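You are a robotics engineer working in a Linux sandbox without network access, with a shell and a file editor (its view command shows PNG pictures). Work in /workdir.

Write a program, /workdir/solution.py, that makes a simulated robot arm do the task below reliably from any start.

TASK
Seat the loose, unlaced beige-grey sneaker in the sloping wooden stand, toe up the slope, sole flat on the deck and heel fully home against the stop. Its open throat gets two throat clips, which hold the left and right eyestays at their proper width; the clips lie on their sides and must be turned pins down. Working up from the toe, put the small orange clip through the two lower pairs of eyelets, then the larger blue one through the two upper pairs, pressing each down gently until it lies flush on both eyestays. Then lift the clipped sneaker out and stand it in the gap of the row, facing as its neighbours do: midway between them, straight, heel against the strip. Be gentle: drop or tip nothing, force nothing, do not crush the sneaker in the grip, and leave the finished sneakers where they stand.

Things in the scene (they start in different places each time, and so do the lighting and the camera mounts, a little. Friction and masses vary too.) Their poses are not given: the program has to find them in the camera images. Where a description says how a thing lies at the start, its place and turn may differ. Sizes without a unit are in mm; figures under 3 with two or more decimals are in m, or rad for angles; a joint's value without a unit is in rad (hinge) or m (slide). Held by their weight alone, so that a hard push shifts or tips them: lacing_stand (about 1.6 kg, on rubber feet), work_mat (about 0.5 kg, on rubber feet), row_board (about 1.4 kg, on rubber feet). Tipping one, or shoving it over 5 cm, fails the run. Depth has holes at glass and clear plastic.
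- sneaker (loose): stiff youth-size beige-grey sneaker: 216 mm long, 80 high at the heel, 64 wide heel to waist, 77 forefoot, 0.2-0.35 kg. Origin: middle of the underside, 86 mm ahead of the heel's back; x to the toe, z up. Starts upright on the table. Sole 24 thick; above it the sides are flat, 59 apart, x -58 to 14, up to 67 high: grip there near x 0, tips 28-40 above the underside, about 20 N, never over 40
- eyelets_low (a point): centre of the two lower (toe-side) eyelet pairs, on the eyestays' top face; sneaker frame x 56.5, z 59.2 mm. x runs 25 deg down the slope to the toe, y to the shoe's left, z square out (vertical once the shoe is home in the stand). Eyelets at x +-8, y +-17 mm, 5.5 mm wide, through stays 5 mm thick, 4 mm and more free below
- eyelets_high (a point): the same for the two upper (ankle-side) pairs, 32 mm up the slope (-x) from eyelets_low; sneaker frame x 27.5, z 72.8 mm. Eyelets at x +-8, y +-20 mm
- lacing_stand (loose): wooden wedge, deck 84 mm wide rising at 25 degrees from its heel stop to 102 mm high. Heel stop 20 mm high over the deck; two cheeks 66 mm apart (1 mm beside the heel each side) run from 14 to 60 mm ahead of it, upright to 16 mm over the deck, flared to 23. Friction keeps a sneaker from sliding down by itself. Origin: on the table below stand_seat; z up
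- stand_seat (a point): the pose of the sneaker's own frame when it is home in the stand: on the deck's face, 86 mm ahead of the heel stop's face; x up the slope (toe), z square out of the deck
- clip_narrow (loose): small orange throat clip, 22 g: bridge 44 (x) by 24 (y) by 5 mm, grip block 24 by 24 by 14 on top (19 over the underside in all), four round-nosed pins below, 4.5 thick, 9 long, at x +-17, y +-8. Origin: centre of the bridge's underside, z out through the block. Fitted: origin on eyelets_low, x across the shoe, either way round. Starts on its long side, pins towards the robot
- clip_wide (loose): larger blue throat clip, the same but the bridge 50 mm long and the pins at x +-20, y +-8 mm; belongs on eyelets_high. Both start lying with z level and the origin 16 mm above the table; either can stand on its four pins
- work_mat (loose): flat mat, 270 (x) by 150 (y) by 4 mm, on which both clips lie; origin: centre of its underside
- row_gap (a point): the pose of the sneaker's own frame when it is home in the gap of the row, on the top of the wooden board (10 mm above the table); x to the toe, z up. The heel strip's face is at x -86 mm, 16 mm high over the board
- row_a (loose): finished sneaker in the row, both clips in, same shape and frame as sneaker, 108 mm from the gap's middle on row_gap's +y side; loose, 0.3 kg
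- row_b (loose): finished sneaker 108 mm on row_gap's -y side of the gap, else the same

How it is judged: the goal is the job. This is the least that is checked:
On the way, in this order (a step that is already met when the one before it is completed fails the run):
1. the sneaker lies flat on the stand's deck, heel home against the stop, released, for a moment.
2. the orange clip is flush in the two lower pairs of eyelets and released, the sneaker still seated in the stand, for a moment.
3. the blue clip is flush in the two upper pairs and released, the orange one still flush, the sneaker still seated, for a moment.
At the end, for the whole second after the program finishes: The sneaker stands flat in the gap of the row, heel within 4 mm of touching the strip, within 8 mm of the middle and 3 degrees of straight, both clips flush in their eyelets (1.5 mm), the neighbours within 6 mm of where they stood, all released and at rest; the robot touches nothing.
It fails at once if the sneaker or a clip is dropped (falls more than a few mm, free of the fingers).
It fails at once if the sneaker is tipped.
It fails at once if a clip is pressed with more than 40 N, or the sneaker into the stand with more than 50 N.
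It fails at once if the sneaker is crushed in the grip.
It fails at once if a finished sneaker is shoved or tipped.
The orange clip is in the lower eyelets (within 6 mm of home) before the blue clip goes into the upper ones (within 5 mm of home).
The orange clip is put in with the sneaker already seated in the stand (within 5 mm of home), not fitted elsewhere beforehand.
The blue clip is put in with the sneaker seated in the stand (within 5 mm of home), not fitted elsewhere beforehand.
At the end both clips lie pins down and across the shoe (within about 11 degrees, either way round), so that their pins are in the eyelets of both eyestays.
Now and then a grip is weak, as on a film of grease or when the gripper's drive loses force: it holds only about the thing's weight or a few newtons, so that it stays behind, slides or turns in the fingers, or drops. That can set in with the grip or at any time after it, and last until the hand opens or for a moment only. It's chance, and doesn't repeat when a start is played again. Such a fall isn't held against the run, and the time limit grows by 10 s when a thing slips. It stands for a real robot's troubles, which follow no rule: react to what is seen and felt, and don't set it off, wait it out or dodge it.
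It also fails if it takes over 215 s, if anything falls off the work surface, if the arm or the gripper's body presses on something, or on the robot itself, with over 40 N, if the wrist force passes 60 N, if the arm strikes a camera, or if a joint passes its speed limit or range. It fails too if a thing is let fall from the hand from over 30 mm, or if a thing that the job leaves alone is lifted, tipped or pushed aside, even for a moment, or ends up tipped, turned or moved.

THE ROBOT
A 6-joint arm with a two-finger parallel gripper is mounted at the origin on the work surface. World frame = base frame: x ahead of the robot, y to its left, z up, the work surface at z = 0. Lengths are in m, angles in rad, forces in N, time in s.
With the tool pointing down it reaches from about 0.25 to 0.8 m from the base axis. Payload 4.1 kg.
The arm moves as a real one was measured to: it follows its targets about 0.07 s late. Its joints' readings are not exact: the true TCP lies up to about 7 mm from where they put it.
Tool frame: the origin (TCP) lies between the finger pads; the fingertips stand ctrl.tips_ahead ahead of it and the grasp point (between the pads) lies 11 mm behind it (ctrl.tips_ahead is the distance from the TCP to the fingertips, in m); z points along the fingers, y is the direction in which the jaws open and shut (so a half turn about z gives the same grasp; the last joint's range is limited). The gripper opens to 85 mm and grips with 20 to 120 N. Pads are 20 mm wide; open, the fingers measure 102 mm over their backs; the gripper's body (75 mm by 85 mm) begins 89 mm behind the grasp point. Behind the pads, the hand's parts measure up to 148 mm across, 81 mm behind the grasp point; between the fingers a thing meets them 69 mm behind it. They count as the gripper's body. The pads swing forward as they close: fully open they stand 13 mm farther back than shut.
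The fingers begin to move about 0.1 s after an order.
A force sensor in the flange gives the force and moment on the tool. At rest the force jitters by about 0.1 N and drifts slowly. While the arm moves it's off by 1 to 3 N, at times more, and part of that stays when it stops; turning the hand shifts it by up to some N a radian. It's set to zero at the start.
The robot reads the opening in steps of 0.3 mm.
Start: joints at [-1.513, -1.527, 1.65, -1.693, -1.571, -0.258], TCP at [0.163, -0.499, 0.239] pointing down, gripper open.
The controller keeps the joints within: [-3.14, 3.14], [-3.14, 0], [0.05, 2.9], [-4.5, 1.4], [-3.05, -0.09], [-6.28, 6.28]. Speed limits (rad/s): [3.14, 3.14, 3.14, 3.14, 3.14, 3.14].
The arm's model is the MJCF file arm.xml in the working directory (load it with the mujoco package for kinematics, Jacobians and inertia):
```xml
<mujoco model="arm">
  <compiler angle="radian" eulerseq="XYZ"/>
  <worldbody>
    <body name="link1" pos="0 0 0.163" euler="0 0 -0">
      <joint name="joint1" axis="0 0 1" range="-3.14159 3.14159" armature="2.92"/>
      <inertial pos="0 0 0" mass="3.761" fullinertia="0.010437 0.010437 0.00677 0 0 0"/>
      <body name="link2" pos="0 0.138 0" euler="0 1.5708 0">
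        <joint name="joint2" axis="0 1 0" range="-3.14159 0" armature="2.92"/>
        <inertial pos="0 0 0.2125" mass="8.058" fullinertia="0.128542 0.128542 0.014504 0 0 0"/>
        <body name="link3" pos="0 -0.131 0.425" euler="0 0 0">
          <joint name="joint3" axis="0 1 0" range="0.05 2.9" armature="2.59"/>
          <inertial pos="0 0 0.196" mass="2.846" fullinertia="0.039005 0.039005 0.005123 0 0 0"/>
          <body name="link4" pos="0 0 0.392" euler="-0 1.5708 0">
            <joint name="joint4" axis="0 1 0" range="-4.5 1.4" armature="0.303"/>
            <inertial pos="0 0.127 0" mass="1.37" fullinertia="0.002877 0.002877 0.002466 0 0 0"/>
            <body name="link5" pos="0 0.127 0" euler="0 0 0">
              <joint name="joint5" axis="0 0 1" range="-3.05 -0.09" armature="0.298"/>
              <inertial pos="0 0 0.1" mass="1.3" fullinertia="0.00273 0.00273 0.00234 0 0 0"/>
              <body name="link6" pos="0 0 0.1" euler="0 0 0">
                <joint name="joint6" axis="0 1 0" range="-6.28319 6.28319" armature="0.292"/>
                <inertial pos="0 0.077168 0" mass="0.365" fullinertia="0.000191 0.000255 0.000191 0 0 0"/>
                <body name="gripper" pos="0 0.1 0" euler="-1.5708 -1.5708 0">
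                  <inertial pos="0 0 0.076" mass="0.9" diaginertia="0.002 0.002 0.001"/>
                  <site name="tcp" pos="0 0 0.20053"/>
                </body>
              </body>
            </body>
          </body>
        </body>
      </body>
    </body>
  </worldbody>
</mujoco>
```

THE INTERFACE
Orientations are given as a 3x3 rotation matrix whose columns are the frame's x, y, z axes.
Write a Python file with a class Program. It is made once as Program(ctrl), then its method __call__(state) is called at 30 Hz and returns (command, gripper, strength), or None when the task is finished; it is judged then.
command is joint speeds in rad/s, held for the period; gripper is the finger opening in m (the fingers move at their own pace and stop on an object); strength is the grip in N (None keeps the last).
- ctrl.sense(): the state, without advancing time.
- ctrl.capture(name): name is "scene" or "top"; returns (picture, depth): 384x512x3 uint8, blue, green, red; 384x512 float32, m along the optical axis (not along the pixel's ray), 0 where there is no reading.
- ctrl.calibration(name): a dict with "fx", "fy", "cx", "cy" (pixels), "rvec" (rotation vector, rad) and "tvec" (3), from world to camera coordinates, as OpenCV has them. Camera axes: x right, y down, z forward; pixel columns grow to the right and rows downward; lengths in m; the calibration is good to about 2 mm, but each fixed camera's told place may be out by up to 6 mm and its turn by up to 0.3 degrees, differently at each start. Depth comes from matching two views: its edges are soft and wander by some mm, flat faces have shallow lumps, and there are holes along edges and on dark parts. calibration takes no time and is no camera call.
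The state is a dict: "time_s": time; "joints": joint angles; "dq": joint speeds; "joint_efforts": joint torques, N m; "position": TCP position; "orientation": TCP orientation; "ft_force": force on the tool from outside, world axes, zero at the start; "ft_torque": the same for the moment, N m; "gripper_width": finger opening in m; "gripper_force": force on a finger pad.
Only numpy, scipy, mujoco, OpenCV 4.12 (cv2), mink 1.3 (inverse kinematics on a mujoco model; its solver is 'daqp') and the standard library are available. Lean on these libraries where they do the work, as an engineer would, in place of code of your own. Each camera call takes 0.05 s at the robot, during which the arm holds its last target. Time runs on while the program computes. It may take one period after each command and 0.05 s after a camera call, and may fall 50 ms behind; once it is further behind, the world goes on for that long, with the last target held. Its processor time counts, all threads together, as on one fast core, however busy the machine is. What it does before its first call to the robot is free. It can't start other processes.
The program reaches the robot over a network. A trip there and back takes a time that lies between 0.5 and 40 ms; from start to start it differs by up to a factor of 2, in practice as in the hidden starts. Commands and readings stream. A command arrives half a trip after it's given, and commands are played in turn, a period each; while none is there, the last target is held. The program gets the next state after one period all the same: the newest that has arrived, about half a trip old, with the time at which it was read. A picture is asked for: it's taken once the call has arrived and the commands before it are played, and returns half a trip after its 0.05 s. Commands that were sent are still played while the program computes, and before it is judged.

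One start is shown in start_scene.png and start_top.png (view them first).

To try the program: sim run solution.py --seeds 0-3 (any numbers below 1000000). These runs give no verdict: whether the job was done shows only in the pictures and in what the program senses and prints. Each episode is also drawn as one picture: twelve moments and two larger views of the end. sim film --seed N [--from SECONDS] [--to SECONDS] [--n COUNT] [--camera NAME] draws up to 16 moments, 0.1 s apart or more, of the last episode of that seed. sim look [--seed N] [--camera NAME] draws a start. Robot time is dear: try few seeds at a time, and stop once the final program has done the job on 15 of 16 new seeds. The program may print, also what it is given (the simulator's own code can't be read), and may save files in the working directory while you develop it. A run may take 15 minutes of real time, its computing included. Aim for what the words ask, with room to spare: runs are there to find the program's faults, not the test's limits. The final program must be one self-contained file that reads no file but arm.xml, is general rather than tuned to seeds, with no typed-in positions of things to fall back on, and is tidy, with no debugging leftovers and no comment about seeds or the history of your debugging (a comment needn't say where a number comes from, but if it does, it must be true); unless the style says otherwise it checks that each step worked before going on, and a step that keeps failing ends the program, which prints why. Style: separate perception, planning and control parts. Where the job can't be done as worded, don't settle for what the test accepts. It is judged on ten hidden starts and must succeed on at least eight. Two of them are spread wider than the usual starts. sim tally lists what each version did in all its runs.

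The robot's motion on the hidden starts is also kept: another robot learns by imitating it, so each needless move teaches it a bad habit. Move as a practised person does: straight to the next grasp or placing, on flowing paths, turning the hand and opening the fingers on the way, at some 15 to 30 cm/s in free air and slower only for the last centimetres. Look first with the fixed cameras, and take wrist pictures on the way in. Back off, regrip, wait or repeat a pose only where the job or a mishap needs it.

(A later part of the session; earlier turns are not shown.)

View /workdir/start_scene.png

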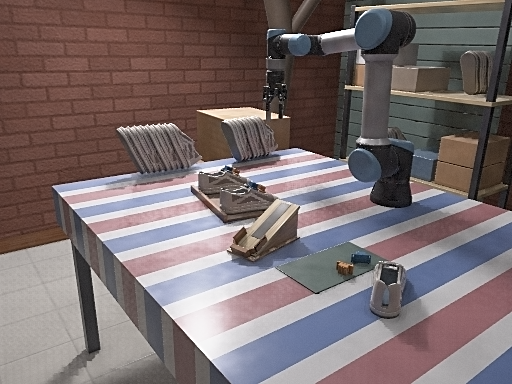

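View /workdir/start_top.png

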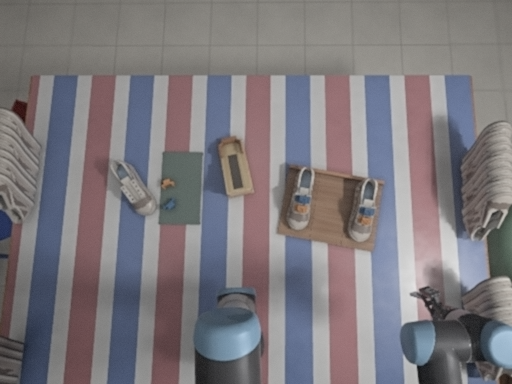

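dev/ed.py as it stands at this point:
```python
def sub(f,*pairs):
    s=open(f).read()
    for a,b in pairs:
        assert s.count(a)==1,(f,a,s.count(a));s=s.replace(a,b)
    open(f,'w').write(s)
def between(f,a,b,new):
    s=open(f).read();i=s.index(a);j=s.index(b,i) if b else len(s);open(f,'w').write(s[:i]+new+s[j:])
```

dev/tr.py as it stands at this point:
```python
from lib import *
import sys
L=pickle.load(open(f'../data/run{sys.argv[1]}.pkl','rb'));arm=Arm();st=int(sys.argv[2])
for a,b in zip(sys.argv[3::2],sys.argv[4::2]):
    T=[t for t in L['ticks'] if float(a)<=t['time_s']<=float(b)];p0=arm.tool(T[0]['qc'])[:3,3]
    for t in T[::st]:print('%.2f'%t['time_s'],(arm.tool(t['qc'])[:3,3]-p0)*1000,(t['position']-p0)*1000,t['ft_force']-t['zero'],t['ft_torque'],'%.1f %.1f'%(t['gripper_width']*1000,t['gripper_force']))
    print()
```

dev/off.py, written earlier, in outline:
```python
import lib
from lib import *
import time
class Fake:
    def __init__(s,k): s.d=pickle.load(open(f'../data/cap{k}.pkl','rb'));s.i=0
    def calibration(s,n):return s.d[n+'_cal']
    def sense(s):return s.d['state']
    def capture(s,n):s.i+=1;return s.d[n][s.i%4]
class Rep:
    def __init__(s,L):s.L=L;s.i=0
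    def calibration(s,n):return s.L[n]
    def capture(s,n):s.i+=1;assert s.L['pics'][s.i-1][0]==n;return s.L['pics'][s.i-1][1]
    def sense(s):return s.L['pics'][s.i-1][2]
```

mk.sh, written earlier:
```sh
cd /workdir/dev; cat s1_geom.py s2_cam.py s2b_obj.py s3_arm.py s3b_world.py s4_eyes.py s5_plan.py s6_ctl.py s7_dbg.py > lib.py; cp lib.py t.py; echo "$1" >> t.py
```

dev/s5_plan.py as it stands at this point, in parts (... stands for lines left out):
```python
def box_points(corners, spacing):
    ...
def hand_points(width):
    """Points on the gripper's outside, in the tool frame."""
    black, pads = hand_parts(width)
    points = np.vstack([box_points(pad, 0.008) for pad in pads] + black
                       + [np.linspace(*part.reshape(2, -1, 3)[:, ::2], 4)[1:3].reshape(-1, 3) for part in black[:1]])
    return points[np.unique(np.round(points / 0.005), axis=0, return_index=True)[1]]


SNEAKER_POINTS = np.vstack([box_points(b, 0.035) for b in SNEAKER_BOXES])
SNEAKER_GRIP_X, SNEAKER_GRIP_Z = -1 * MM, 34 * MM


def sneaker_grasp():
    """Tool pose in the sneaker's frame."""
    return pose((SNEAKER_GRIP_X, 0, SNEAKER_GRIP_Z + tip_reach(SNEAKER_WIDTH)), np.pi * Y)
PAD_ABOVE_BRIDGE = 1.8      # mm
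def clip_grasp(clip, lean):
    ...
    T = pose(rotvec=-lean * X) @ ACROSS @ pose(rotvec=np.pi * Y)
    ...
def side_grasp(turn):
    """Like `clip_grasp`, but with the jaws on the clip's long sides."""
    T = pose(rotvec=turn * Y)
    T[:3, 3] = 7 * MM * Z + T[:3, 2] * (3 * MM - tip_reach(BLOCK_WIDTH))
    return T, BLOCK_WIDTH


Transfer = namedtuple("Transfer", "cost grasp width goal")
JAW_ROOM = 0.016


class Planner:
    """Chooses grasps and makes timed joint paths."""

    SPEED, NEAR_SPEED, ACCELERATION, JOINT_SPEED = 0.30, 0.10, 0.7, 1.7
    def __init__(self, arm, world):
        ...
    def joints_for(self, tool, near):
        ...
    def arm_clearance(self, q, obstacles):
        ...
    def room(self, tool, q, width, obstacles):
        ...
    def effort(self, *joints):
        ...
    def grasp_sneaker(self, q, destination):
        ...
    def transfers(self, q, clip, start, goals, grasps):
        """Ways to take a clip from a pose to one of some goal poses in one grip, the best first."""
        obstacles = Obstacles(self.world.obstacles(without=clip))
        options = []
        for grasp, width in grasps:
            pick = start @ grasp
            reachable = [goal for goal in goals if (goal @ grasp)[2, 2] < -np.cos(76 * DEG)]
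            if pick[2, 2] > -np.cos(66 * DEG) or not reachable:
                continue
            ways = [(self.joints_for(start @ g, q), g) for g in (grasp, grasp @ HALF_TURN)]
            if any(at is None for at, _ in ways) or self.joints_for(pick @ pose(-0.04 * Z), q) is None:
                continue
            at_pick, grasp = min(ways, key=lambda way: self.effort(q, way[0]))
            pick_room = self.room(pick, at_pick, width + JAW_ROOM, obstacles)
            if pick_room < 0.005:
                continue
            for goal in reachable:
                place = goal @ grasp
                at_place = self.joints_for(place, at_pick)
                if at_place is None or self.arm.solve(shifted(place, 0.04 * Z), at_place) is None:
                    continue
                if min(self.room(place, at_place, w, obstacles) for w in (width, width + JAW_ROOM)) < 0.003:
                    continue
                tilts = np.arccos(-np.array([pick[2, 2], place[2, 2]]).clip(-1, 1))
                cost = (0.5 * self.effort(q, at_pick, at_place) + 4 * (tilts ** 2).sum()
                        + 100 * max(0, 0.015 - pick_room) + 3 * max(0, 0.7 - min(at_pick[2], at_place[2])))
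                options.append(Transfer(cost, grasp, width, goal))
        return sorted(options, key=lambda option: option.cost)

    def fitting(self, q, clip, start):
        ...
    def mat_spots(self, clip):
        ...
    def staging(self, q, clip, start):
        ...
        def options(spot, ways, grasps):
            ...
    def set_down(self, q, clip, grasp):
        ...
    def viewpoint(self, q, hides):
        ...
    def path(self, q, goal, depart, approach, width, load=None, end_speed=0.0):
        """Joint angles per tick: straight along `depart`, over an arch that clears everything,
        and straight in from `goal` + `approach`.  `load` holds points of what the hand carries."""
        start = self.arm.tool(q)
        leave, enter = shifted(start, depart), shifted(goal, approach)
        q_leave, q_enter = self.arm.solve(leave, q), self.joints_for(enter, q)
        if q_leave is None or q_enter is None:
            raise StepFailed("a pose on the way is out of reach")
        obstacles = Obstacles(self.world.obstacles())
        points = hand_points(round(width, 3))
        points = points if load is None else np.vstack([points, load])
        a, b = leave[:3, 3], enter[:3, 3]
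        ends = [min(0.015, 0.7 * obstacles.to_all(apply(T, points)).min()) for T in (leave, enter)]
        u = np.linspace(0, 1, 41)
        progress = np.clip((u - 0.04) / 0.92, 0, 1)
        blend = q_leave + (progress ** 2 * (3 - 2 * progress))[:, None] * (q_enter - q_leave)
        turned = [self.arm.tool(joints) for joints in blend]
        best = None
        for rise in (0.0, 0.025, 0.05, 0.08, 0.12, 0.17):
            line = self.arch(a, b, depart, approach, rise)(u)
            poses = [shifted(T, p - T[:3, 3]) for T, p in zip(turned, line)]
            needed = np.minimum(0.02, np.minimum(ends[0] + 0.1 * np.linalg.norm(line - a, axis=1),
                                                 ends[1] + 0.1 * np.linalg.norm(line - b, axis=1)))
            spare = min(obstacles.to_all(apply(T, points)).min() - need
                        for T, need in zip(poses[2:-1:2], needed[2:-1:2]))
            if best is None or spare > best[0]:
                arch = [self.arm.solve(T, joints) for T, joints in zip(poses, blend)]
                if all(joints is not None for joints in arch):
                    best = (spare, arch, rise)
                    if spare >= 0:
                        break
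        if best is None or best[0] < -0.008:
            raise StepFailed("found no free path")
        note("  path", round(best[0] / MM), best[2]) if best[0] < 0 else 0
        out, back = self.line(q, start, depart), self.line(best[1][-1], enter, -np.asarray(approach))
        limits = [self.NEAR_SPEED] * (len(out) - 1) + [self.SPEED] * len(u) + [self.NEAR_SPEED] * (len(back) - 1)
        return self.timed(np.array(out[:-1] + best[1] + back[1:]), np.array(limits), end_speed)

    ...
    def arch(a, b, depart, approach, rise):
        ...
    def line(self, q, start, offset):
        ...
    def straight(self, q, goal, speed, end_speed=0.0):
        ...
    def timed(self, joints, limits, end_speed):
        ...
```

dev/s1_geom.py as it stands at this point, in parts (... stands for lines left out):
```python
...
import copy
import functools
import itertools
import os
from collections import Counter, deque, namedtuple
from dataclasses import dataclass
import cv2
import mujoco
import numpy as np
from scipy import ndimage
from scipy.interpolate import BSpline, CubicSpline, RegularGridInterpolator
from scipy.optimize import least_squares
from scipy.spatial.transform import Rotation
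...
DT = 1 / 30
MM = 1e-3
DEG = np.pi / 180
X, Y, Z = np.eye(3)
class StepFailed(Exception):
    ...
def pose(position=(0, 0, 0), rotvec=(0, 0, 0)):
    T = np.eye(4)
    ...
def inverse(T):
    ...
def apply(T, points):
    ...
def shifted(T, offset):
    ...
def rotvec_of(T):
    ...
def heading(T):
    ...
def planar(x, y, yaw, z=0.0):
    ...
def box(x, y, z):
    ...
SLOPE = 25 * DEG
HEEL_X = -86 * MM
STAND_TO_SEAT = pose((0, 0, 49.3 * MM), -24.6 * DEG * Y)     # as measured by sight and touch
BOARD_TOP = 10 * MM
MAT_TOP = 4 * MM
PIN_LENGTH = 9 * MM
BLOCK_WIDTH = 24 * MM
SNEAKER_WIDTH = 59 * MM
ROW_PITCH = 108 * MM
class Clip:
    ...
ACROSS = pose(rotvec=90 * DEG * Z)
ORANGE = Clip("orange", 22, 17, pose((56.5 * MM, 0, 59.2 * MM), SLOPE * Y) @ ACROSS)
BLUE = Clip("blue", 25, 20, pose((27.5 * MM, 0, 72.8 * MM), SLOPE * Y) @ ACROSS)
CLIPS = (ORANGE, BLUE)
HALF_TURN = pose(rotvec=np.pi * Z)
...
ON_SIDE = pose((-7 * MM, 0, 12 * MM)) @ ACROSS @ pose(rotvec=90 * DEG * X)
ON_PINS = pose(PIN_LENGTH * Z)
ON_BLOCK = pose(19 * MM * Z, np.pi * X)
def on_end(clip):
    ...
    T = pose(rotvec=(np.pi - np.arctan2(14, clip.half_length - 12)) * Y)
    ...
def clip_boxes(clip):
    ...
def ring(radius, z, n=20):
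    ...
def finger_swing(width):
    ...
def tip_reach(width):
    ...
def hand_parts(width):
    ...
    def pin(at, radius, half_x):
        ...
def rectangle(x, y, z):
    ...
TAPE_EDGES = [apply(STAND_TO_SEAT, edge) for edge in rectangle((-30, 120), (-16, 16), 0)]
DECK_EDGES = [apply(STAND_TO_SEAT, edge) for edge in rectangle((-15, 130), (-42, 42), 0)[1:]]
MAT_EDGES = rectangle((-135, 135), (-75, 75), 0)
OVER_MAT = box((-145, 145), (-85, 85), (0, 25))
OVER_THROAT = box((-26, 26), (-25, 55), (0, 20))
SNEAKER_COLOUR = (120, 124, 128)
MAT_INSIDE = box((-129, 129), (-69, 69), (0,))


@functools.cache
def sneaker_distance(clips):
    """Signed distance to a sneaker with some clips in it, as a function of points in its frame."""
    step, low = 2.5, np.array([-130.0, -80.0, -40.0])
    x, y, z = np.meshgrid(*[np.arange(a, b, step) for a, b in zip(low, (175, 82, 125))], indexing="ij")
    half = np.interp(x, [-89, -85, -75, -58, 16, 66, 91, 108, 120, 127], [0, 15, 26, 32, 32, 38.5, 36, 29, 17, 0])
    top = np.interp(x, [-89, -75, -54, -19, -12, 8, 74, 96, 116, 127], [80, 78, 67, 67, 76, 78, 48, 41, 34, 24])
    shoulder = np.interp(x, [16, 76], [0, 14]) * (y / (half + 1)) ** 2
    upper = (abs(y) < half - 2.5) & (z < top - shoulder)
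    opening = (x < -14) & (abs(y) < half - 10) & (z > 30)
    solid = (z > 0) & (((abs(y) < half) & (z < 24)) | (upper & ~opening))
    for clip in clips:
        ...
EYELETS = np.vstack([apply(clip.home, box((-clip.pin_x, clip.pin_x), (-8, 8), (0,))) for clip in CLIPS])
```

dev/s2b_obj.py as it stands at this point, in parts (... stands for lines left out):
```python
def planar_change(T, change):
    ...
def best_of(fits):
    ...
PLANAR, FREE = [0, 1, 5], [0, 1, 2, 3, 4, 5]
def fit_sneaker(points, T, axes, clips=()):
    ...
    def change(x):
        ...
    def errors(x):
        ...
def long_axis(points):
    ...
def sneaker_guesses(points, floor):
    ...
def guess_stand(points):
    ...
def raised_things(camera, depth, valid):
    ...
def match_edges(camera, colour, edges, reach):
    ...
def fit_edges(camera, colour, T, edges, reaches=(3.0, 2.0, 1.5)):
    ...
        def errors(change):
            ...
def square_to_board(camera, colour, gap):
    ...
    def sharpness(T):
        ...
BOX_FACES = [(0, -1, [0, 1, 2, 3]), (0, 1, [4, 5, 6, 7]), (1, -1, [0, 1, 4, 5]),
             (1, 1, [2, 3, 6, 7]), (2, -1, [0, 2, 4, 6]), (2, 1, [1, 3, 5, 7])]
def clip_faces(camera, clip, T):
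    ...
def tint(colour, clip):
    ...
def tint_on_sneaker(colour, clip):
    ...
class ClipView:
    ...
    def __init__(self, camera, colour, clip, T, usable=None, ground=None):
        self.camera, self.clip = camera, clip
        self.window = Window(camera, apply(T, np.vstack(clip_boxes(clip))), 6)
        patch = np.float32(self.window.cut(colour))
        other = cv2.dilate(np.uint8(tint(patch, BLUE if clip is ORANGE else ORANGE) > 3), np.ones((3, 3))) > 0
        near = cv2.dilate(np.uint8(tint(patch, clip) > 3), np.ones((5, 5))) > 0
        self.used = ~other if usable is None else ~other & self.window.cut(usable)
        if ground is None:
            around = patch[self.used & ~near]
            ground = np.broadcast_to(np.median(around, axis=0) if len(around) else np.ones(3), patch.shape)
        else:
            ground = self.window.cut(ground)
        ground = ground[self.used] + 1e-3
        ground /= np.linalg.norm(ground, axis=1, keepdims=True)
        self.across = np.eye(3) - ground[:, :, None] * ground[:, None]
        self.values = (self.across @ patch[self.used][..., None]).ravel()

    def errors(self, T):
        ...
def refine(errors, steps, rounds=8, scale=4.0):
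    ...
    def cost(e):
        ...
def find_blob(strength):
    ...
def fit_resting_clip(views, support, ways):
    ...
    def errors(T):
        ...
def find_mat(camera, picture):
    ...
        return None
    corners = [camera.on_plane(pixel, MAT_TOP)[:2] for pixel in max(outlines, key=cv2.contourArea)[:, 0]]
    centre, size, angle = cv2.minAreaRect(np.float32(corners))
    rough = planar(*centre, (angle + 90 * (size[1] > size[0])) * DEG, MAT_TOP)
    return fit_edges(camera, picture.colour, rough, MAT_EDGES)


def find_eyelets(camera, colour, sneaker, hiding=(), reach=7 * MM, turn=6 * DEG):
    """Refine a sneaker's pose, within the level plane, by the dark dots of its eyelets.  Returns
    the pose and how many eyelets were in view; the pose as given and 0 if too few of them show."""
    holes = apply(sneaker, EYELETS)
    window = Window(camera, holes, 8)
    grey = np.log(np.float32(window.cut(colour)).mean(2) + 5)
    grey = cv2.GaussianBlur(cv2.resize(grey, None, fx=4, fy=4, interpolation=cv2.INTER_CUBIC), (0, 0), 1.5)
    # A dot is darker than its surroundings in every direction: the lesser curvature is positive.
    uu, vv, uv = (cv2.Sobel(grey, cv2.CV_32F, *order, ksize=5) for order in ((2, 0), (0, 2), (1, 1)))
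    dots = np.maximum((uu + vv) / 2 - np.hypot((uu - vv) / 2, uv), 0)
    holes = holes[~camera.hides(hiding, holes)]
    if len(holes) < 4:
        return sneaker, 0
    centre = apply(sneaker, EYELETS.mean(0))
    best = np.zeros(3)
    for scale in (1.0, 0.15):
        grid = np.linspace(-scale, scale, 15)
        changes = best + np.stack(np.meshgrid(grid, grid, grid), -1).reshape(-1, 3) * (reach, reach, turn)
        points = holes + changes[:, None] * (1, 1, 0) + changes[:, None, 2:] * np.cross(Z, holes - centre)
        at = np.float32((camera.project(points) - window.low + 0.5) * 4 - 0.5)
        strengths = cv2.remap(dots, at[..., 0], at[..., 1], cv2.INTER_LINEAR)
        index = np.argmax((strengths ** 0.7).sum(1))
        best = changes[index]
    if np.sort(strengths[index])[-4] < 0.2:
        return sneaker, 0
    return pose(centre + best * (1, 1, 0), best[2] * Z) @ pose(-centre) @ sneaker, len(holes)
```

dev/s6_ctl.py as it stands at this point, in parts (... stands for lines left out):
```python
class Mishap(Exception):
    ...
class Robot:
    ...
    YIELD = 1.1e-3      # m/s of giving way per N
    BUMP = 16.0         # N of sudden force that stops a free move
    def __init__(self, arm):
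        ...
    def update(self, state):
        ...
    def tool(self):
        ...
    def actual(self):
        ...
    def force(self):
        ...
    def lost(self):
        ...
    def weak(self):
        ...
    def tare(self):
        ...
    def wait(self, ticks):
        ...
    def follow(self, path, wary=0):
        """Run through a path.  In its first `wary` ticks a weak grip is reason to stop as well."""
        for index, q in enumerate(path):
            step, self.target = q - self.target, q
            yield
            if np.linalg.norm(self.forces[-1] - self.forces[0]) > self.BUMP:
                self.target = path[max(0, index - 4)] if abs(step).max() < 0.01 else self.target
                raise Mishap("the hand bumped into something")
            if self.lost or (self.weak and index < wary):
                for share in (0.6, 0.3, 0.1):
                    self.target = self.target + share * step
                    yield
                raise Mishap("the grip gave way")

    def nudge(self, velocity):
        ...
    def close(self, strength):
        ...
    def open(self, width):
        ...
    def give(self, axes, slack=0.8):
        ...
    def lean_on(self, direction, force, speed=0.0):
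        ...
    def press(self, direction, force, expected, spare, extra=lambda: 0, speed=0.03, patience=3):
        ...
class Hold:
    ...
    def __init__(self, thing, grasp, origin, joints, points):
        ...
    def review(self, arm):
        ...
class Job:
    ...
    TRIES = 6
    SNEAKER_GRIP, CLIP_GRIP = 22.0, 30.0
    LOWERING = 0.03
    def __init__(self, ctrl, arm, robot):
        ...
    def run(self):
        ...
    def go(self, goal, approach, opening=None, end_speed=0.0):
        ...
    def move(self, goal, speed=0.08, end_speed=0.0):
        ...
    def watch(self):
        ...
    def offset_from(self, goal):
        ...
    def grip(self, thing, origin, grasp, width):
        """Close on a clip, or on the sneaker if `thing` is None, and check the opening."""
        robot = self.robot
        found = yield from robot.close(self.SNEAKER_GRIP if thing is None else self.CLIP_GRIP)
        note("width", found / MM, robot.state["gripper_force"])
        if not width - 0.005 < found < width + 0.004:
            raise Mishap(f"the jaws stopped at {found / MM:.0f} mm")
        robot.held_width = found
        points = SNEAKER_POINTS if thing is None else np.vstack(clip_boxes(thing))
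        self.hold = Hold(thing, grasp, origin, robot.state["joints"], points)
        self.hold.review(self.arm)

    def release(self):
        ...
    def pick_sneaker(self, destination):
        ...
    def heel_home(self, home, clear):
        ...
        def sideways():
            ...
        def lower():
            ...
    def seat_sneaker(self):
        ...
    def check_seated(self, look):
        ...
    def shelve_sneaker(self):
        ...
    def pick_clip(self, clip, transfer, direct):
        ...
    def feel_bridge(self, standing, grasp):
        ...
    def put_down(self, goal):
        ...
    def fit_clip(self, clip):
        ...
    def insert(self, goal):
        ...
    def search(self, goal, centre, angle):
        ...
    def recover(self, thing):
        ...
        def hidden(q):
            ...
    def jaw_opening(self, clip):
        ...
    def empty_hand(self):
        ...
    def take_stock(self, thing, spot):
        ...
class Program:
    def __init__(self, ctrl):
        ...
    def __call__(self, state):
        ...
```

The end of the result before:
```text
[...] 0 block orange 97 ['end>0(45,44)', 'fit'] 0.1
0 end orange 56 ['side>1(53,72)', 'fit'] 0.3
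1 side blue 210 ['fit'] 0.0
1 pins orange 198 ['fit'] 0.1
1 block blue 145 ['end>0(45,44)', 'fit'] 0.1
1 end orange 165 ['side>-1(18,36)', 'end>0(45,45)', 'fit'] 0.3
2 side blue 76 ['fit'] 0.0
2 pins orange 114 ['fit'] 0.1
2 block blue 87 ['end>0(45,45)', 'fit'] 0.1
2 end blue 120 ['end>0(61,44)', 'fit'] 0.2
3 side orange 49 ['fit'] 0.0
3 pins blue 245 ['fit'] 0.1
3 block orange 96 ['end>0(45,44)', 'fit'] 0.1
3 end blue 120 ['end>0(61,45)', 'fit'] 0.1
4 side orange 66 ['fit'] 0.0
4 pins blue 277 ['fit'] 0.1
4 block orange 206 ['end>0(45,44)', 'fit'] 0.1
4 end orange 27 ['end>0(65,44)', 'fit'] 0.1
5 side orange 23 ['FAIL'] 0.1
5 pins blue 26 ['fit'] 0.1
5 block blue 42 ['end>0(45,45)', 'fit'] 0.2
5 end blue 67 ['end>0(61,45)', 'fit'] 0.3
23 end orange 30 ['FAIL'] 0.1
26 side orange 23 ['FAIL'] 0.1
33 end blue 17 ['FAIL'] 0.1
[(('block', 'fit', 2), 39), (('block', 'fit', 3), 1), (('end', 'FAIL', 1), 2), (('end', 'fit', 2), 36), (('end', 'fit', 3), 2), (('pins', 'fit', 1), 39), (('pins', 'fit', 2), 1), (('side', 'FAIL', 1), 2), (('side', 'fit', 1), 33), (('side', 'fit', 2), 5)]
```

```bash
cd /workdir/dev; python - <<'E'
from ed import *
sub('s5_plan.py',
('''            if pick[2, 2] > -np.cos(66 * DEG) or not reachable:
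                continue
''','''            if pick[2, 2] > -np.cos(66 * DEG) or not reachable or not clears_ground(clip, start, grasp, width):
                continue
'''),
('''if (goal @ grasp)[2, 2] < -np.cos(76 * DEG)]''','''if (goal @ grasp)[2, 2] < -np.cos(76 * DEG)
                         and clears_ground(clip, goal, grasp, width)]'''),
('''Transfer = namedtuple''','''def clears_ground(clip, T, grasp, width):
    """Whether the pads, shut or a little open, stay above what a clip at a pose rests on."""
    lowest = min(apply(T @ grasp, pad_corners(w))[:, 2].min() for w in (width, width + JAW_ROOM))
    return lowest > apply(T, clip_corners(clip))[:, 2].min() + MM


Transfer = namedtuple'''),
('''SNEAKER_POINTS =''','''@functools.cache
def pad_corners(width):
    return np.vstack(hand_parts(width)[1])


SNEAKER_POINTS ='''))
sub('s1_geom.py',('''def ring(''','''@functools.cache
def clip_corners(clip):
    return np.vstack(clip_boxes(clip))


def ring('''))
for f in('s2b_obj.py','s6_ctl.py'):
    s=open(f).read().replace("np.vstack(clip_boxes(clip))","clip_corners(clip)").replace("np.vstack(clip_boxes(thing))","clip_corners(thing)");open(f,'w').write(s)
E
sh mk.sh; python st.py | grep -v -e "'fit'\] 0" ; python st.py | grep end; python off.py | cut -c1-170
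```

```text
(['side>-1(18,36)', 'end>0(45,45)', 'fit'], 0.4)
4 end orange 27 ['FAIL'] 0.1
5 side orange 23 ['FAIL'] 0.1
12 end orange 20 ['FAIL'] 0.1
23 end orange 30 ['FAIL'] 0.1
26 side orange 23 ['FAIL'] 0.1
29 end blue 46 ['FAIL'] 0.1
33 end blue 17 ['FAIL'] 0.1
[(('block', 'fit', 2), 39), (('block', 'fit', 3), 1), (('end', 'FAIL', 1), 5), (('end', 'fit', 2), 22), (('end', 'fit', 3), 13), (('pins', 'fit', 1), 39), (('pins', 'fit', 2), 1), (('side', 'FAIL', 1), 2), (('side', 'fit', 1), 33), (('side', 'fit', 2), 5)]
(['side>-1(18,36)', 'end>0(45,45)', 'fit'], 0.4)
0 side blue 81 ['end>0(0,0)', 'fit'] 0.2
0 block orange 97 ['end>0(45,44)', 'fit'] 0.2
0 end orange 56 ['side>1(53,72)', 'fit'] 0.3
1 block blue 145 ['end>0(45,44)', 'fit'] 0.2
1 end orange 165 ['side>-1(18,36)', 'end>0(45,45)', 'fit'] 0.3
2 block blue 87 ['end>0(45,45)', 'fit'] 0.2
2 end blue 120 ['side>-1(23,24)', 'end>0(45,44)', 'fit'] 0.3
3 block orange 96 ['end>0(45,44)', 'fit'] 0.1
3 end blue 120 ['side>1(60,72)', 'fit'] 0.3
4 block orange 206 ['end>0(45,44)', 'fit'] 0.1
4 end orange 27 ['FAIL'] 0.1
5 block blue 42 ['end>0(45,45)', 'fit'] 0.3
5 end blue 67 ['side>-1(23,24)', 'end>0(45,44)', 'fit'] 0.4
12 end orange 20 ['FAIL'] 0.1
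23 end orange 30 ['FAIL'] 0.1
29 end blue 46 ['FAIL'] 0.1
33 end blue 17 ['FAIL'] 0.1
[(('block', 'fit', 2), 39), (('block', 'fit', 3), 1), (('end', 'FAIL', 1), 5), (('end', 'fit', 2), 22), (('end', 'fit', 3), 13), (('pins', 'fit', 1), 39), (('pins', 'fit', 2), 1), (('side', 'FAIL', 1), 2), (('side', 'fit', 1), 33), (('side', 'fit', 2), 5)]
0 0.42 0.05 4.4 2.5 [(40, 'heel'), (35, 'heel')] [([25, 331],), ([14, 169],)]
1 0.23 0.05 4.6 2.9 [(55, 'heel'), (45, 'heel')] [([64, 391],), ([169, 387],)]
2 0.19 0.05 4.5 2.3 [(55, 'heel'), (45, 'toe')] [([23, 396],), ([16, 211],)]
3 0.21 0.04 4.8 3.0 [(50, 'heel'), (45, 'heel')] [([56, 414],), ([21, 156],)]
4 0.21 0.05 4.4 2.5 [(60, 'heel'), (50, 'heel')] [([46, 220],), ([28, 235],)]
5 0.19 0.05 4.6 2.4 [(55, 'heel'), (50, 'heel')] [([65, 400],), ([19, 190],)]
6 0.21 0.05 4.5 2.2 [(50, 'heel'), (50, 'heel')] [([20, 339],), ([10, 204],)]
7 0.20 0.05 4.5 2.7 [(40, 'heel'), (45, 'toe')] [([24, 320],), ([45, 168],)]
8 0.22 0.05 4.7 2.7 [(40, 'heel'), (35, 'heel')] [([20, 364],), ([18, 222],)]
9 0.19 0.28 4.4 2.6 [(45, 'heel'), ('stage', 90, [-5.0, 0.0, -5.0, -0.0, 44.0, 0.0]), (45, 'heel')] [([35, 381],), ([18, 213],)]
10 0.20 0.04 4.4 2.8 [(50, 'heel'), (50, 'heel')] [([39, 410],), ([30, 171],)]
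11 0.22 0.05 4.6 2.5 [(50, 'heel'), (45, 'toe')] [([18, 327],), ([21, 141],)]
12 0.20 0.06 4.6 2.7 [(45, 'toe'), (45, 'toe')] [([65, 464],), ([73, 216],)]
13 0.21 0.05 4.4 2.5 [(50, 'heel'), (35, 'heel')] [([31, 323],), ([59, 231],)]
14 0.20 0.04 4.6 2.8 [(55, 'heel'), (50, 'heel')] [([64, 419],), ([103, 297],)]
15 0.22 0.05 4.7 2.5 [(55, 'heel'), (40, 'heel')] [([17, 362],), ([32, 120],)]
16 0.22 0.05 4.5 2.8 [(40, 'heel'), (45, 'toe')] [([26, 445],), ([89, 183],)]
17 0.22 0.05 4.5 2.5 [(30, 'heel'), (45, 'toe')] [([55, 413],), ([32, 194],)]
18 0.22 0.06 4.3 2.4 [(60, 'toe'), (45, 'toe')] [([66, 295],), ([86, 233],)]
19 0.21 0.06 4.7 2.8 [(45, 'heel'), (45, 'toe')] [([28, 324],), ([35, 183],)]
20 0.20 0.05 4.4 2.7 [(55, 'heel'), (45, 'toe')] [([16, 328],), ([20, 142],)]
21 0.20 0.05 4.5 2.6 [(40, 'heel'), (40, 'heel')] [([23, 392],), ([19, 185],)]
22 0.21 0.05 4.5 2.7 [(40, 'heel'), (45, 'toe')] [([83, 434],), ([15, 115],)]
23 0.20 0.05 4.7 2.5 [(55, 'heel'), (45, 'heel')] [([14, 310],), ([18, 173],)]
24 0.21 0.04 4.4 2.5 [(45, 'heel'), (45, 'toe')] [([25, 387],), ([23, 159],)]
25 0.20 0.04 4.3 2.9 [(50, 'heel'), (55, 'heel')] [([45, 407],), ([23, 181],)]
26 0.20 0.22 4.4 2.3 [(40, 'heel'), ('stage', 90, [-3.0, 0.0, -6.0, -0.0, 29.0, 0.0]), (45, 'toe')] [([31, 381],), ([23, 119],)]
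27 0.20 0.05 4.7 2.9 [(45, 'heel'), (40, 'heel')] [([12, 313],), ([17, 135],)]
28 0.20 0.05 4.4 2.8 [(40, 'heel'), (40, 'heel')] [([95, 523],), ([28, 223],)]
29 0.20 0.06 4.5 2.8 [(40, 'heel'), (40, 'heel')] [([33, 358],), ([30, 184],)]
30 0.21 0.05 4.6 3.2 [(45, 'heel'), (40, 'heel')] [([19, 312],), ([13, 72],)]
31 0.20 0.05 4.5 3.0 [(60, 'heel'), (55, 'heel')] [([90, 382],), ([30, 257],)]
32 0.24 0.06 4.4 2.6 [(40, 'heel'), (45, 'toe')] [([30, 406],), ([49, 171],)]
33 0.21 0.28 4.4 2.3 [(45, 'heel'), ('stage', 90, [-5.0, 0.0, -5.0, 0.0, 44.0, 0.0]), (45, 'toe')] [([34, 408],), ([30, 197],)]
34 0.21 0.05 4.4 2.5 [(45, 'heel'), (35, 'heel')] [([19, 245],), ([14, 111],)]
35 0.22 0.06 4.6 2.7 [(45, 'heel'), (45, 'heel')] [([61, 442],), ([25, 131],)]
36 0.21 0.05 4.4 2.5 [(50, 'heel'), (45, 'heel')] [([54, 336],), ([21, 192],)]
37 0.24 0.34 4.4 2.1 [(60, 'toe'), ('stage', 90, [7.0, 0.0, -2.0, -0.0, -70.0, -0.0]), (45, 'toe')] [([46, 238],), ([17, 144],)]
38 0.20 0.05 4.4 2.6 [(45, 'heel'), (45, 'toe')] [([83, 390],), ([9, 141],)]
39 0.19 0.05 4.4 2.6 [(55, 'heel'), (50, 'heel')] [([90, 427],), ([24, 231],)]
```

```bash
cd /workdir/dev; sh mk.sh 'def over(j, T): return np.linalg.norm(j.offset_from(T))
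FAULT += [(ORANGE, lambda j,k: k>35, 6, .006), (BLUE, lambda j,k: over(j, j.world.sneaker@BLUE.home)<.016, 6, .006), (None, lambda j,k: k>8 and len(j.world.fitted)==2, 5, .004)]'
cd ..; sim run dev/t.py --seeds 100
```

```text
seed 100: ran (44.24 s, 2.1 s of it while the program computed)
  peaks (forces smoothed over 0.04 s; joint_speed as a share of its limit): {'wrist_N': 6.26, 'joint_speed': 0.54}
  printed:
    0.00   clipfit [49, 263]
    0.00   clipfit [10, 146]
    5.69 width 57.9 26.6
    8.19   calib [ 1.1 -4.3 -0.4] tts
    8.19   inhand [-3.2  2.6 -0.3]
    8.19 held [ 0.  -0.1 -0. ] [0.3 0.  0.5]
    8.62 down [ 8.  -0.1 25.8]
    9.69 deck [ 7.2 -1.   0.8] [1.5 0.2 7.2]
    10.32 stop [ 0.1 -1.1  1.3] [-4.2 -0.3  6. ]
    10.53 release [ 0.3 -1.   1.2] [-2.1 -0.6  4.2]
    10.79 seated [-0.7 -0.9  0.3] [1.  0.  2.3] 4
    10.79 plan 60 [-0.5  0.1 -0.9] [ 0.8  0.2 -0.5]
    12.85   calib [-0.1 -0.2 -0. ] ttsts
    12.85 seated [-0.7 -0.9  0.3] [1.  0.  2.3] 0
    13.86 width 21.4 30.9
    15.03 INJECT [635.6 181.5 167.5]
    While fitting the orange clip: the grip gave way
    15.53 recover
    17.82   clipfit [585, 676, 693, 256, 396, 901]
    17.82   found orange [570.5 242.4  23. ] [ 0. -0. -1.] [ 0.1  1.2 25.8]
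    17.82 plan 180 [-0.  0. -1.] [-0.  0. -1.]
    20.23   calib [-0.1  0.1 -0.1] ttstss
    20.23 seated [ 0.1 -0.5 -0. ] [0.1 0.  0.3] 8
    21.20 width 21.8 31.1
    23.47 plan 135 [-0.6  0.4 -0.7] [-0.6  0.4 -0.7]
    25.06   calib [ 0.2 -0.1 -0.4] ttstssts
    26.06 width 41.6 30.4
    While fitting the orange clip: the hand bumped into something
    26.16 recover
    28.62   clipfit [937, 978, 1013, 269, 810, 1616]
    28.62   found orange [621.5 264.1  23. ] [ 0. -0. -1.] [-0.   0.8 27.9]
    28.62 plan 135 [ 0.6 -0.3 -0.7] [ 0.6 -0.4 -0.7]
    31.07   calib [-0.5 -0.3 -0. ] ttstsststs
    32.04 width 41.6 31.1
    35.41 plan 40 [-0.7  0.4 -0.6] [-0.6 -0.1 -0.8]
    37.51   calib [ 0.2 -0.  -0.1] ttstsstststs
    38.54 width 21.4 31.2
    42.27 stall [-0.  -0.3  1. ] [-0.6  0.3  5. ]
    42.48 plan 35 [-0.7 -0.5 -0.6] [-0.6 -0.1 -0.8]
    Stopped: found no free path
    saved 14
seed 100 drawn, picture: /workdir/pics/film_60_100.png
1 run
```

```bash
cd /workdir/dev; python tr.py 14 1 25.7 26.4; cat > pf.py <<'E'
from off import *
lib.note=lambda *a:0
L=pickle.load(open(f'../data/run14.pkl','rb'));R=Rep(L);arm=Arm();e=Eyes(R,arm);w=e.survey();w.sneaker=w.seat;arm.errors=L['ticks'][-1]['err']
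del w.loose[ORANGE];w.fitted={ORANGE};P=Planner(arm,w);q=L['ticks'][-1]['qc'];tr=P.fitting(q,BLUE,w.loose[BLUE]);pick=w.loose[BLUE]@tr.grasp
T=arm.tool(q);np.set_printoptions(precision=2);print(q,P.joints_for(pick,q),T[:3,3],pick[:3,3],T[:3,2],pick[:3,2])
old=P.arch;sol=arm.solve
def solve(*a,**k):
    r=sol(*a,**k)
    if r is None:print('ik fail',a[1])
    return r
arm.solve=solve
try:P.path(q,pick@pose(-.024*Z),.012*Z-.008*T[:3,2],-.005*pick[:3,2],.04)
except StepFailed as x:print(x)
E
python pf.py | head -30
```

```text
25.73 [0. 0. 0.] [ 0.2 -0.1  0.3] [ 0.3 -2.  -0.9] [-0.6 -1.  -0. ] 59.8 0.0
25.76 [0. 0. 0.] [0.  0.  0.1] [ 0.5 -2.3 -0.6] [-0.6 -1.1 -0. ] 59.8 0.0
25.79 [0. 0. 0.] [-0.  0.  0.] [ 0.5 -2.4 -1. ] [-0.6 -1.1 -0. ] 59.8 0.0
25.82 [0. 0. 0.] [-0.1  0.   0. ] [ 0.4 -2.6 -0.6] [-0.6 -1.1 -0. ] 59.8 0.0
25.86 [0. 0. 0.] [-0.  0.  0.] [ 0.6 -2.4 -0.7] [-0.6 -1.1 -0. ] 59.8 0.0
25.89 [0. 0. 0.] [-0.  0.  0.] [ 0.6 -2.4 -0.7] [-0.6 -1.1 -0. ] 56.3 0.0
25.93 [0. 0. 0.] [-0.  0.  0.] [ 0.7 -2.4 -0.8] [-0.6 -1.1 -0. ] 51.5 0.0
25.96 [0. 0. 0.] [-0.  0.  0.] [ 0.6 -2.5 -0.8] [-0.6 -1.1 -0. ] 46.7 0.0
25.99 [0. 0. 0.] [0.  0.  0.1] [ 7.8 -7.1 12.2] [-0.3  0.1  0.2] 41.9 26.6
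26.02 [0. 0. 0.] [ 0.2 -0.1  0.3] [ 1.6 -3.5  1.6] [-0.6 -0.8  0.1] 41.6 30.3
26.06 [ 0.  -0.   0.2] [ 0.2 -0.1  0.3] [ 2.3 -3.7  2.5] [-0.5 -0.8  0.1] 41.6 30.4
26.09 [ 0.  -0.   0.5] [ 0.2 -0.1  0.3] [ 2.1 -3.7  2.3] [-0.6 -0.8  0.1] 41.6 30.4
26.12 [ 0.  -0.   1.2] [ 0.2 -0.1  0.4] [ 1.2 -3.2  0.5] [-0.6 -1.   0. ] 41.6 30.2
26.16 [ 0.  -0.   0.2] [ 0.1 -0.1  0.5] [ 0.5 -2.2 -1.3] [-0.6 -1.1 -0. ] 41.6 30.3
26.19 [ 0.  -0.   0.2] [ 0.  -0.1  0.7] [ 0.3 -2.5 -0.7] [-0.6 -1.1 -0. ] 41.6 30.3
26.23 [ 0.  -0.   0.2] [ 0.1 -0.   0.7] [ 0.1 -0.1  0.4] [-0.6 -1.1 -0. ] 41.6 30.3
26.26 [ 0.  -0.   0.2] [0.1 0.  0.4] [ 0.3 -0.3  0.3] [-0.6 -1.1 -0. ] 41.6 30.4
26.29 [ 0.  -0.   0.2] [0.1 0.  0.3] [ 0.7 -0.3  2.4] [-0.4 -0.7  0. ] 41.6 30.5
26.32 [ 0.  -0.   0.2] [ 0.1 -0.   0.3] [ 0.5 -0.3  2.3] [-0.5 -0.8  0. ] 41.6 30.5
26.36 [ 0.  -0.   0.2] [ 0.1 -0.   0.3] [ 0.3  0.1 -0. ] [-0.6 -1.1 -0. ] 45.1 0.0
26.39 [ 0.  -0.   0.2] [ 0.  -0.   0.2] [-0.  -0.2  0.3] [-0.6 -1.1 -0. ] 49.9 0.0

[ 0.   -0.64  0.57 -0.82 -1.7  -0.16] [ 0.35 -0.51  0.75 -0.87 -1.82 -0.18] [0.62 0.09 0.15] [0.52 0.25 0.02] [-0.62 -0.13 -0.77] [-0.66 -0.49 -0.57]
ik fail [ 0.19 -0.51  0.51 -0.75 -1.76 -0.17]
ik fail [ 0.21 -0.51  0.51 -0.75 -1.77 -0.17]
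ik fail [ 0.22 -0.5   0.51 -0.75 -1.77 -0.17]
ik fail [ 0.24 -0.49  0.52 -0.75 -1.77 -0.17]
ik fail [ 0.25 -0.49  0.52 -0.75 -1.78 -0.17]
ik fail [ 0.26 -0.48  0.52 -0.75 -1.78 -0.17]
ik fail [ 0.27 -0.47  0.53 -0.75 -1.79 -0.17]
ik fail [ 0.29 -0.47  0.53 -0.75 -1.79 -0.17]
ik fail [ 0.3  -0.46  0.53 -0.75 -1.79 -0.17]
ik fail [ 0.31 -0.46  0.53 -0.75 -1.8  -0.17]
ik fail [ 0.32 -0.45  0.54 -0.75 -1.8  -0.17]
ik fail [ 0.33 -0.45  0.54 -0.75 -1.8  -0.17]
ik fail [ 0.33 -0.44  0.54 -0.75 -1.81 -0.17]
ik fail [ 0.02 -0.6   0.46 -0.74 -1.71 -0.16]
ik fail [ 0.03 -0.6   0.46 -0.74 -1.71 -0.16]
ik fail [ 0.03 -0.6   0.47 -0.74 -1.71 -0.16]
ik fail [ 0.04 -0.59  0.47 -0.74 -1.71 -0.16]
ik fail [ 0.05 -0.59  0.47 -0.74 -1.72 -0.16]
ik fail [ 0.06 -0.58  0.47 -0.74 -1.72 -0.16]
ik fail [ 0.07 -0.58  0.48 -0.75 -1.72 -0.16]
ik fail [ 0.09 -0.57  0.48 -0.75 -1.73 -0.16]
ik fail [ 0.1  -0.56  0.48 -0.75 -1.73 -0.16]
ik fail [ 0.11 -0.56  0.48 -0.75 -1.74 -0.16]
ik fail [ 0.12 -0.55  0.49 -0.75 -1.74 -0.16]
ik fail [ 0.14 -0.54  0.49 -0.75 -1.74 -0.16]
ik fail [ 0.15 -0.54  0.5  -0.75 -1.75 -0.17]
ik fail [ 0.17 -0.53  0.5  -0.75 -1.75 -0.17]
ik fail [ 0.18 -0.52  0.5  -0.75 -1.76 -0.17]
ik fail [ 0.19 -0.51  0.51 -0.75 -1.76 -0.17]
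```

```bash
cd /workdir/dev; python - <<'E'
from ed import *
between('s5_plan.py',"        best = None\n        for rise in","        note(\"  path\"",'''        tangent = np.cross(a + b, Z) / np.linalg.norm((a + b)[:2])
        least_elbow = min(0.45, q_leave[2], q_enter[2]) - 0.05
        best = None
        for rise in (0.0, 0.025, 0.05, 0.08, 0.12, 0.17):
            line = self.arch(a, b, depart, approach, rise)(u)
            needed = np.minimum(0.02, np.minimum(ends[0] + 0.1 * np.linalg.norm(line - a, axis=1),
                                                 ends[1] + 0.1 * np.linalg.norm(line - b, axis=1)))
            # Where the arm would be overstretched, the wrist is tucked in towards the base.
            for tuck in (0.0, 0.2, 0.4, 0.7):
                poses = [pose(p, -tuck * np.sin(np.pi * share) * tangent) @ shifted(T, -T[:3, 3])
                         for T, p, share in zip(turned, line, u)]
                spare = min(obstacles.to_all(apply(T, points)).min() - need
                            for T, need in zip(poses[2:-1:2], needed[2:-1:2]))
                if best is not None and spare <= best[0]:
                    break
                arch = list(itertools.takewhile(lambda joints: joints is not None and joints[2] > least_elbow,
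                                                map(self.arm.solve, poses, blend)))
                if len(arch) == len(u):
                    best = (spare, arch, (rise, tuck))
                    break
            if best is not None and best[0] >= 0:
                break
        if best is None or best[0] < -0.008:
            raise StepFailed("found no free path")
''')
sub('s5_plan.py',('''if best[0] < 0 else 0''','''if best[0] < 0 or best[2][1] else 0'''))
sub('s6_ctl.py',("self.forces[-1] - self.forces[0]","self.forces[-1] - np.median(list(self.forces)[:3], axis=0)"))
sub('s2b_obj.py',('''    centre = apply(sneaker, EYELETS.mean(0))
''','''    if len(holes) < ENOUGH_EYELETS:
        turn = 0.0
    centre = apply(sneaker, EYELETS.mean(0))
'''),('''def find_eyelets(''','''ENOUGH_EYELETS = 6      # to tell the sneaker's heading


def find_eyelets('''))
sub('s6_ctl.py',("count > 5","count >= ENOUGH_EYELETS"))
E
sh mk.sh; cat > dry.py <<'E'
from off import *
import sys,os
N=[];lib.note=lambda *a:N.append(a) if a[0]=='  path' else 0
if not os.path.exists('/tmp/W.pkl'):
    W=[]
    for k in range(40):
        f=Fake(k);w=Eyes(f,Arm()).survey();W.append((w.sneaker,w.seat,w.mat,w.gap,w.loose[ORANGE],w.loose[BLUE],f.d['state']['joints']))
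    pickle.dump(W,open('/tmp/W.pkl','wb'))
W=pickle.load(open('/tmp/W.pkl','rb'))
F=np.array([[(*T[:2,3],(heading(T)-heading(W[0][i])+np.pi)%(2*np.pi)-np.pi) for i,T in enumerate(w[:4])] for w in W])
if len(sys.argv)<3:print((np.c_[F.min(0),F.max(0)]*([1000,1000,1/DEG]*2)))
rng=np.random.default_rng(1);wide=float(sys.argv[1]);arm=Arm();C=Counter()
for k in range(int(sys.argv[2]) if len(sys.argv)>2 else 40):
    while 1:
        *Ts,o,b,q=W[k%40];Ts=list(Ts);m0=Ts[2]
        if wide:
            mid,half=(F.max(0)+F.min(0))/2,np.ptp(F,axis=0)/2;G=mid+half*wide*rng.uniform(-1,1,half.shape)
            Ts=[planar_change(T,g-f) for T,g,f in zip(Ts,G,F[k%40])];o,b=[planar_change(Ts[2]@inverse(m0)@T,rng.normal(0,(.005,.005,.1))) for T in(o,b)]
        w=World(None,*Ts[1:]);ob=Obstacles(w.obstacles())
        matp=apply(Ts[2],box_points(box((-135,135),(-75,75),(0,2)),.03));sp=apply(Ts[0],SNEAKER_POINTS)
        st=apply(Ts[1],box_points(STAND_BOXES[0],.03))
        if not wide or(ob.to_boxes(np.r_[matp,sp]).min()>.005 and Obstacles([(Ts[3],BOARD_BOXES[0])]).to_boxes(st*(1,1,0)).min()>.02 and Obstacles([(Ts[2],OVER_MAT)]).to_boxes(sp).min()>0):break
    w.sneaker=Ts[0];w.loose={ORANGE:o,BLUE:b};P=Planner(arm,w);N.clear();tt=[];vm=0;el=9;ac=9
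    def go(goal,dep,app,width,load=None):
        global q,vm,el,ac
        p=P.path(q,goal,dep,app,width,load);p=np.array(p);tt.append(len(p)/30);vm=max(vm,abs(np.diff(p,axis=0)).max()*30);el=min(el,p[:,2].min());q=p[-1]
        O=Obstacles(w.obstacles());ac=min(ac,min(P.arm_clearance(x,O) for x in p[::5]))
    def mv(goal):
        global q
        q=P.straight(q,goal,.08)[-1]
    stage='sn'
    try:
        g=P.grasp_sneaker(q,w.seat);go(w.sneaker@g,0*Z,.05*Z,.085);d=w.sneaker[:3,:3]@(.002,0,.035);w.sneaker=None;ld=apply(inverse(g),SNEAKER_POINTS)
        go(w.seat@pose((.008,0,.033))@g,d,.004*w.seat[:3,2],.058,ld);mv(w.seat@g);w.sneaker=w.seat;d=-.045*arm.tool(q)[:3,2]
        for c in CLIPS:
            while c not in w.fitted:
                stage=c.name;tr=P.fitting(q,c,w.loose[c]);direct=tr is not None;tr=tr or P.staging(q,c,w.loose[c]);C['staged',c.name]+=not direct
                if tr is None:raise StepFailed('no grip')
                pick=w.loose[c]@tr.grasp;go(pick@pose(-.024*Z),d,-.005*pick[:3,2],tr.width+JAW_ROOM);mv(pick);del w.loose[c];stage+='2'
                go(shifted(tr.goal@tr.grasp,.015*Z),.012*Z,.008*Z,tr.width-.003,apply(inverse(tr.grasp),clip_corners(c)));mv(tr.goal@tr.grasp);d=.012*Z-.008*arm.tool(q)[:3,2]
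                if direct:w.fitted.add(c)
                else:w.loose[c]=tr.goal
        stage='pick';g=P.grasp_sneaker(q,w.gap);go(w.seat@g,d,.02*w.seat[:3,2],.085);w.sneaker=None;stage='row'
        go(w.gap@pose((.009,0,.026))@g,w.seat[:3,:3]@(.002,0,.035),.008*Z,.058,apply(inverse(g),SNEAKER_POINTS));mv(shifted(w.gap@g,.075*Z));r='ok'
    except StepFailed as x:r=stage+' '+str(x)
    C[r]+=1
    if r!='ok' or N or ac<.015 or vm>2:print(k,r,np.array(tt),'v%.1f el%.2f ac%.0f'%(vm,el,ac*1000),[n[1:] for n in N],w.seat[:2,3]*1000)
print(C)
E
python pf.py | tail -1; python dry.py 0; python dry.py 1.3 120
```

```text
found no free path
[[ 357.9  375.9 -153.7  554.2  521.1  178.8]
 [ 425.6 -132.7  -20.2  674.3  103.2    8.4]
 [ 528.9  230.7 -180.   540.6  241.5  179.7]
 [ 402.  -464.1   -0.3  623.3 -204.2   19.7]]
8 ok [4.7 2.7 1.8 2.6 1.9 2.9 1.4 2.4] v1.7 el0.43 ac64 [(-6, (0.0, 0.0))] [627.6  44.7]
9 pick found no free path [4.4 2.5 2.3 2.7 2.2 1.1 1.4 3. ] v1.7 el0.40 ac139 [] [601.  -53.2]
11 ok [4.6 2.5 1.9 2.6 2.1 2.3 1.9 2.6] v1.7 el0.82 ac7 [] [553.6  23.2]
13 blue found no free path [4.4 2.5 2.3 2.6] v1.7 el0.33 ac154 [(-5, (0.0, 0.0))] [623. -39.]
17 ok [4.5 2.5 2.4 2.9 1.9 2.3 2.1 2.4] v1.7 el0.45 ac96 [(-1, (0.025, 0.0))] [674.3   6.7]
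18 ok [4.3 2.4 1.9 2.5 2.2 1.9 2.  3.1] v1.7 el0.48 ac101 [(-6, (0.0, 0.0))] [619.7  47. ]
20 orange2 a pose on the way is out of reach [4.4 2.7 2.4] v0.8 el0.45 ac154 [] [607.8 -85.7]
21 ok [4.5 2.6 2.4 2.7 2.1 2.6 1.4 2.3] v1.7 el0.54 ac114 [(0, (0.0, 0.0))] [608.3 -48.3]
24 ok [4.4 2.4 2.1 2.5 1.9 1.9 2.  2.6] v1.7 el0.64 ac8 [] [598.9  30.6]
33 ok [4.4 2.3 1.9 2.7 1.9 1.1 1.5 2.3 2.  2.3] v1.7 el0.42 ac132 [(-6, (0.0, 0.0))] [622.2  50.9]
Counter({'ok': 37, ('staged', 'blue'): 4, 'pick found no free path': 1, 'blue found no free path': 1, 'orange2 a pose on the way is out of reach': 1, ('staged', 'orange'): 0})
0 orange found no free path [4.8 3.4] v1.5 el0.40 ac155 [] [695.  -72.4]
3 ok [4.4 3.1 2.7 2.9 2.3 3.5 2.1 2.7] v1.7 el0.45 ac79 [(-1, (0.025, 0.0))] [671.  -39.6]
14 sn found no free path [4.6] v0.8 el1.65 ac154 [] [711.4  16.3]
18 ok [4.2 2.9 2.5 2.7 2.2 2.6 1.4 3.2] v1.7 el0.64 ac3 [] [594.2  24.7]
20 orange found no free path [4.5 3.2] v1.3 el0.35 ac156 [] [ 702.1 -135.6]
21 ok [4.6 3.1 2.4 2.9 2.9 2.3 1.9 2.3] v1.7 el1.18 ac47 [(-4, (0.17, 0.0))] [553.   23.2]
44 row found no free path [4.4 3.1 3.  2.8 2.1 3.4 2.1] v1.7 el0.41 ac16 [(-6, (0.025, 0.0))] [ 676.9 -113.6]
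53 orange found no free path [4.8 3.2] v1.7 el0.41 ac154 [(-8, (0.0, 0.0))] [699.9  46.6]
54 orange found no free path [4.7 3.1] v1.3 el0.78 ac154 [] [648.3 -56.1]
63 ok [4.7 2.7 1.9 2.3 2.3 2.4 2.1 3.3] v1.7 el0.42 ac125 [(-6, (0.0, 0.0))] [672.1  18.2]
65 blue found no free path [4.5 2.9 2.3 2.9] v1.7 el0.77 ac125 [] [588.8  28.3]
66 blue found no free path [4.8 3.3 2.4 2.6] v1.7 el0.38 ac146 [(-7, (0.0, 0.0))] [637.5 -59.8]
73 blue found no free path [4.7 2.9 2.2 2.5] v1.7 el0.49 ac85 [] [669.9  47.9]
74 sn a pose on the way is out of reach [4.8] v0.9 el1.50 ac155 [] [ 710.4 -114.2]
83 ok [4.8 3.  2.5 2.4 1.9 2.8 2.1 3. ] v1.7 el0.47 ac77 [(0, (0.08, 0.0))] [678.1 -11.7]
85 ok [4.6 3.1 2.7 2.8 2.2 2.3 1.8 2.3] v1.7 el1.22 ac8 [] [ 476.7 -127.3]
91 sn found no free path [4.7] v0.9 el1.65 ac156 [] [710.4  -6.6]
99 ok [4.6 2.4 2.3 2.3 1.8 2.6 1.4 2.3] v1.7 el0.88 ac13 [] [471.6  60.8]
Counter({'ok': 109, 'orange found no free path': 4, 'blue found no free path': 3, ('staged', 'orange'): 2, ('staged', 'blue'): 2, 'sn found no free path': 2, 'row found no free path': 1, 'sn a pose on the way is out of reach': 1})
```

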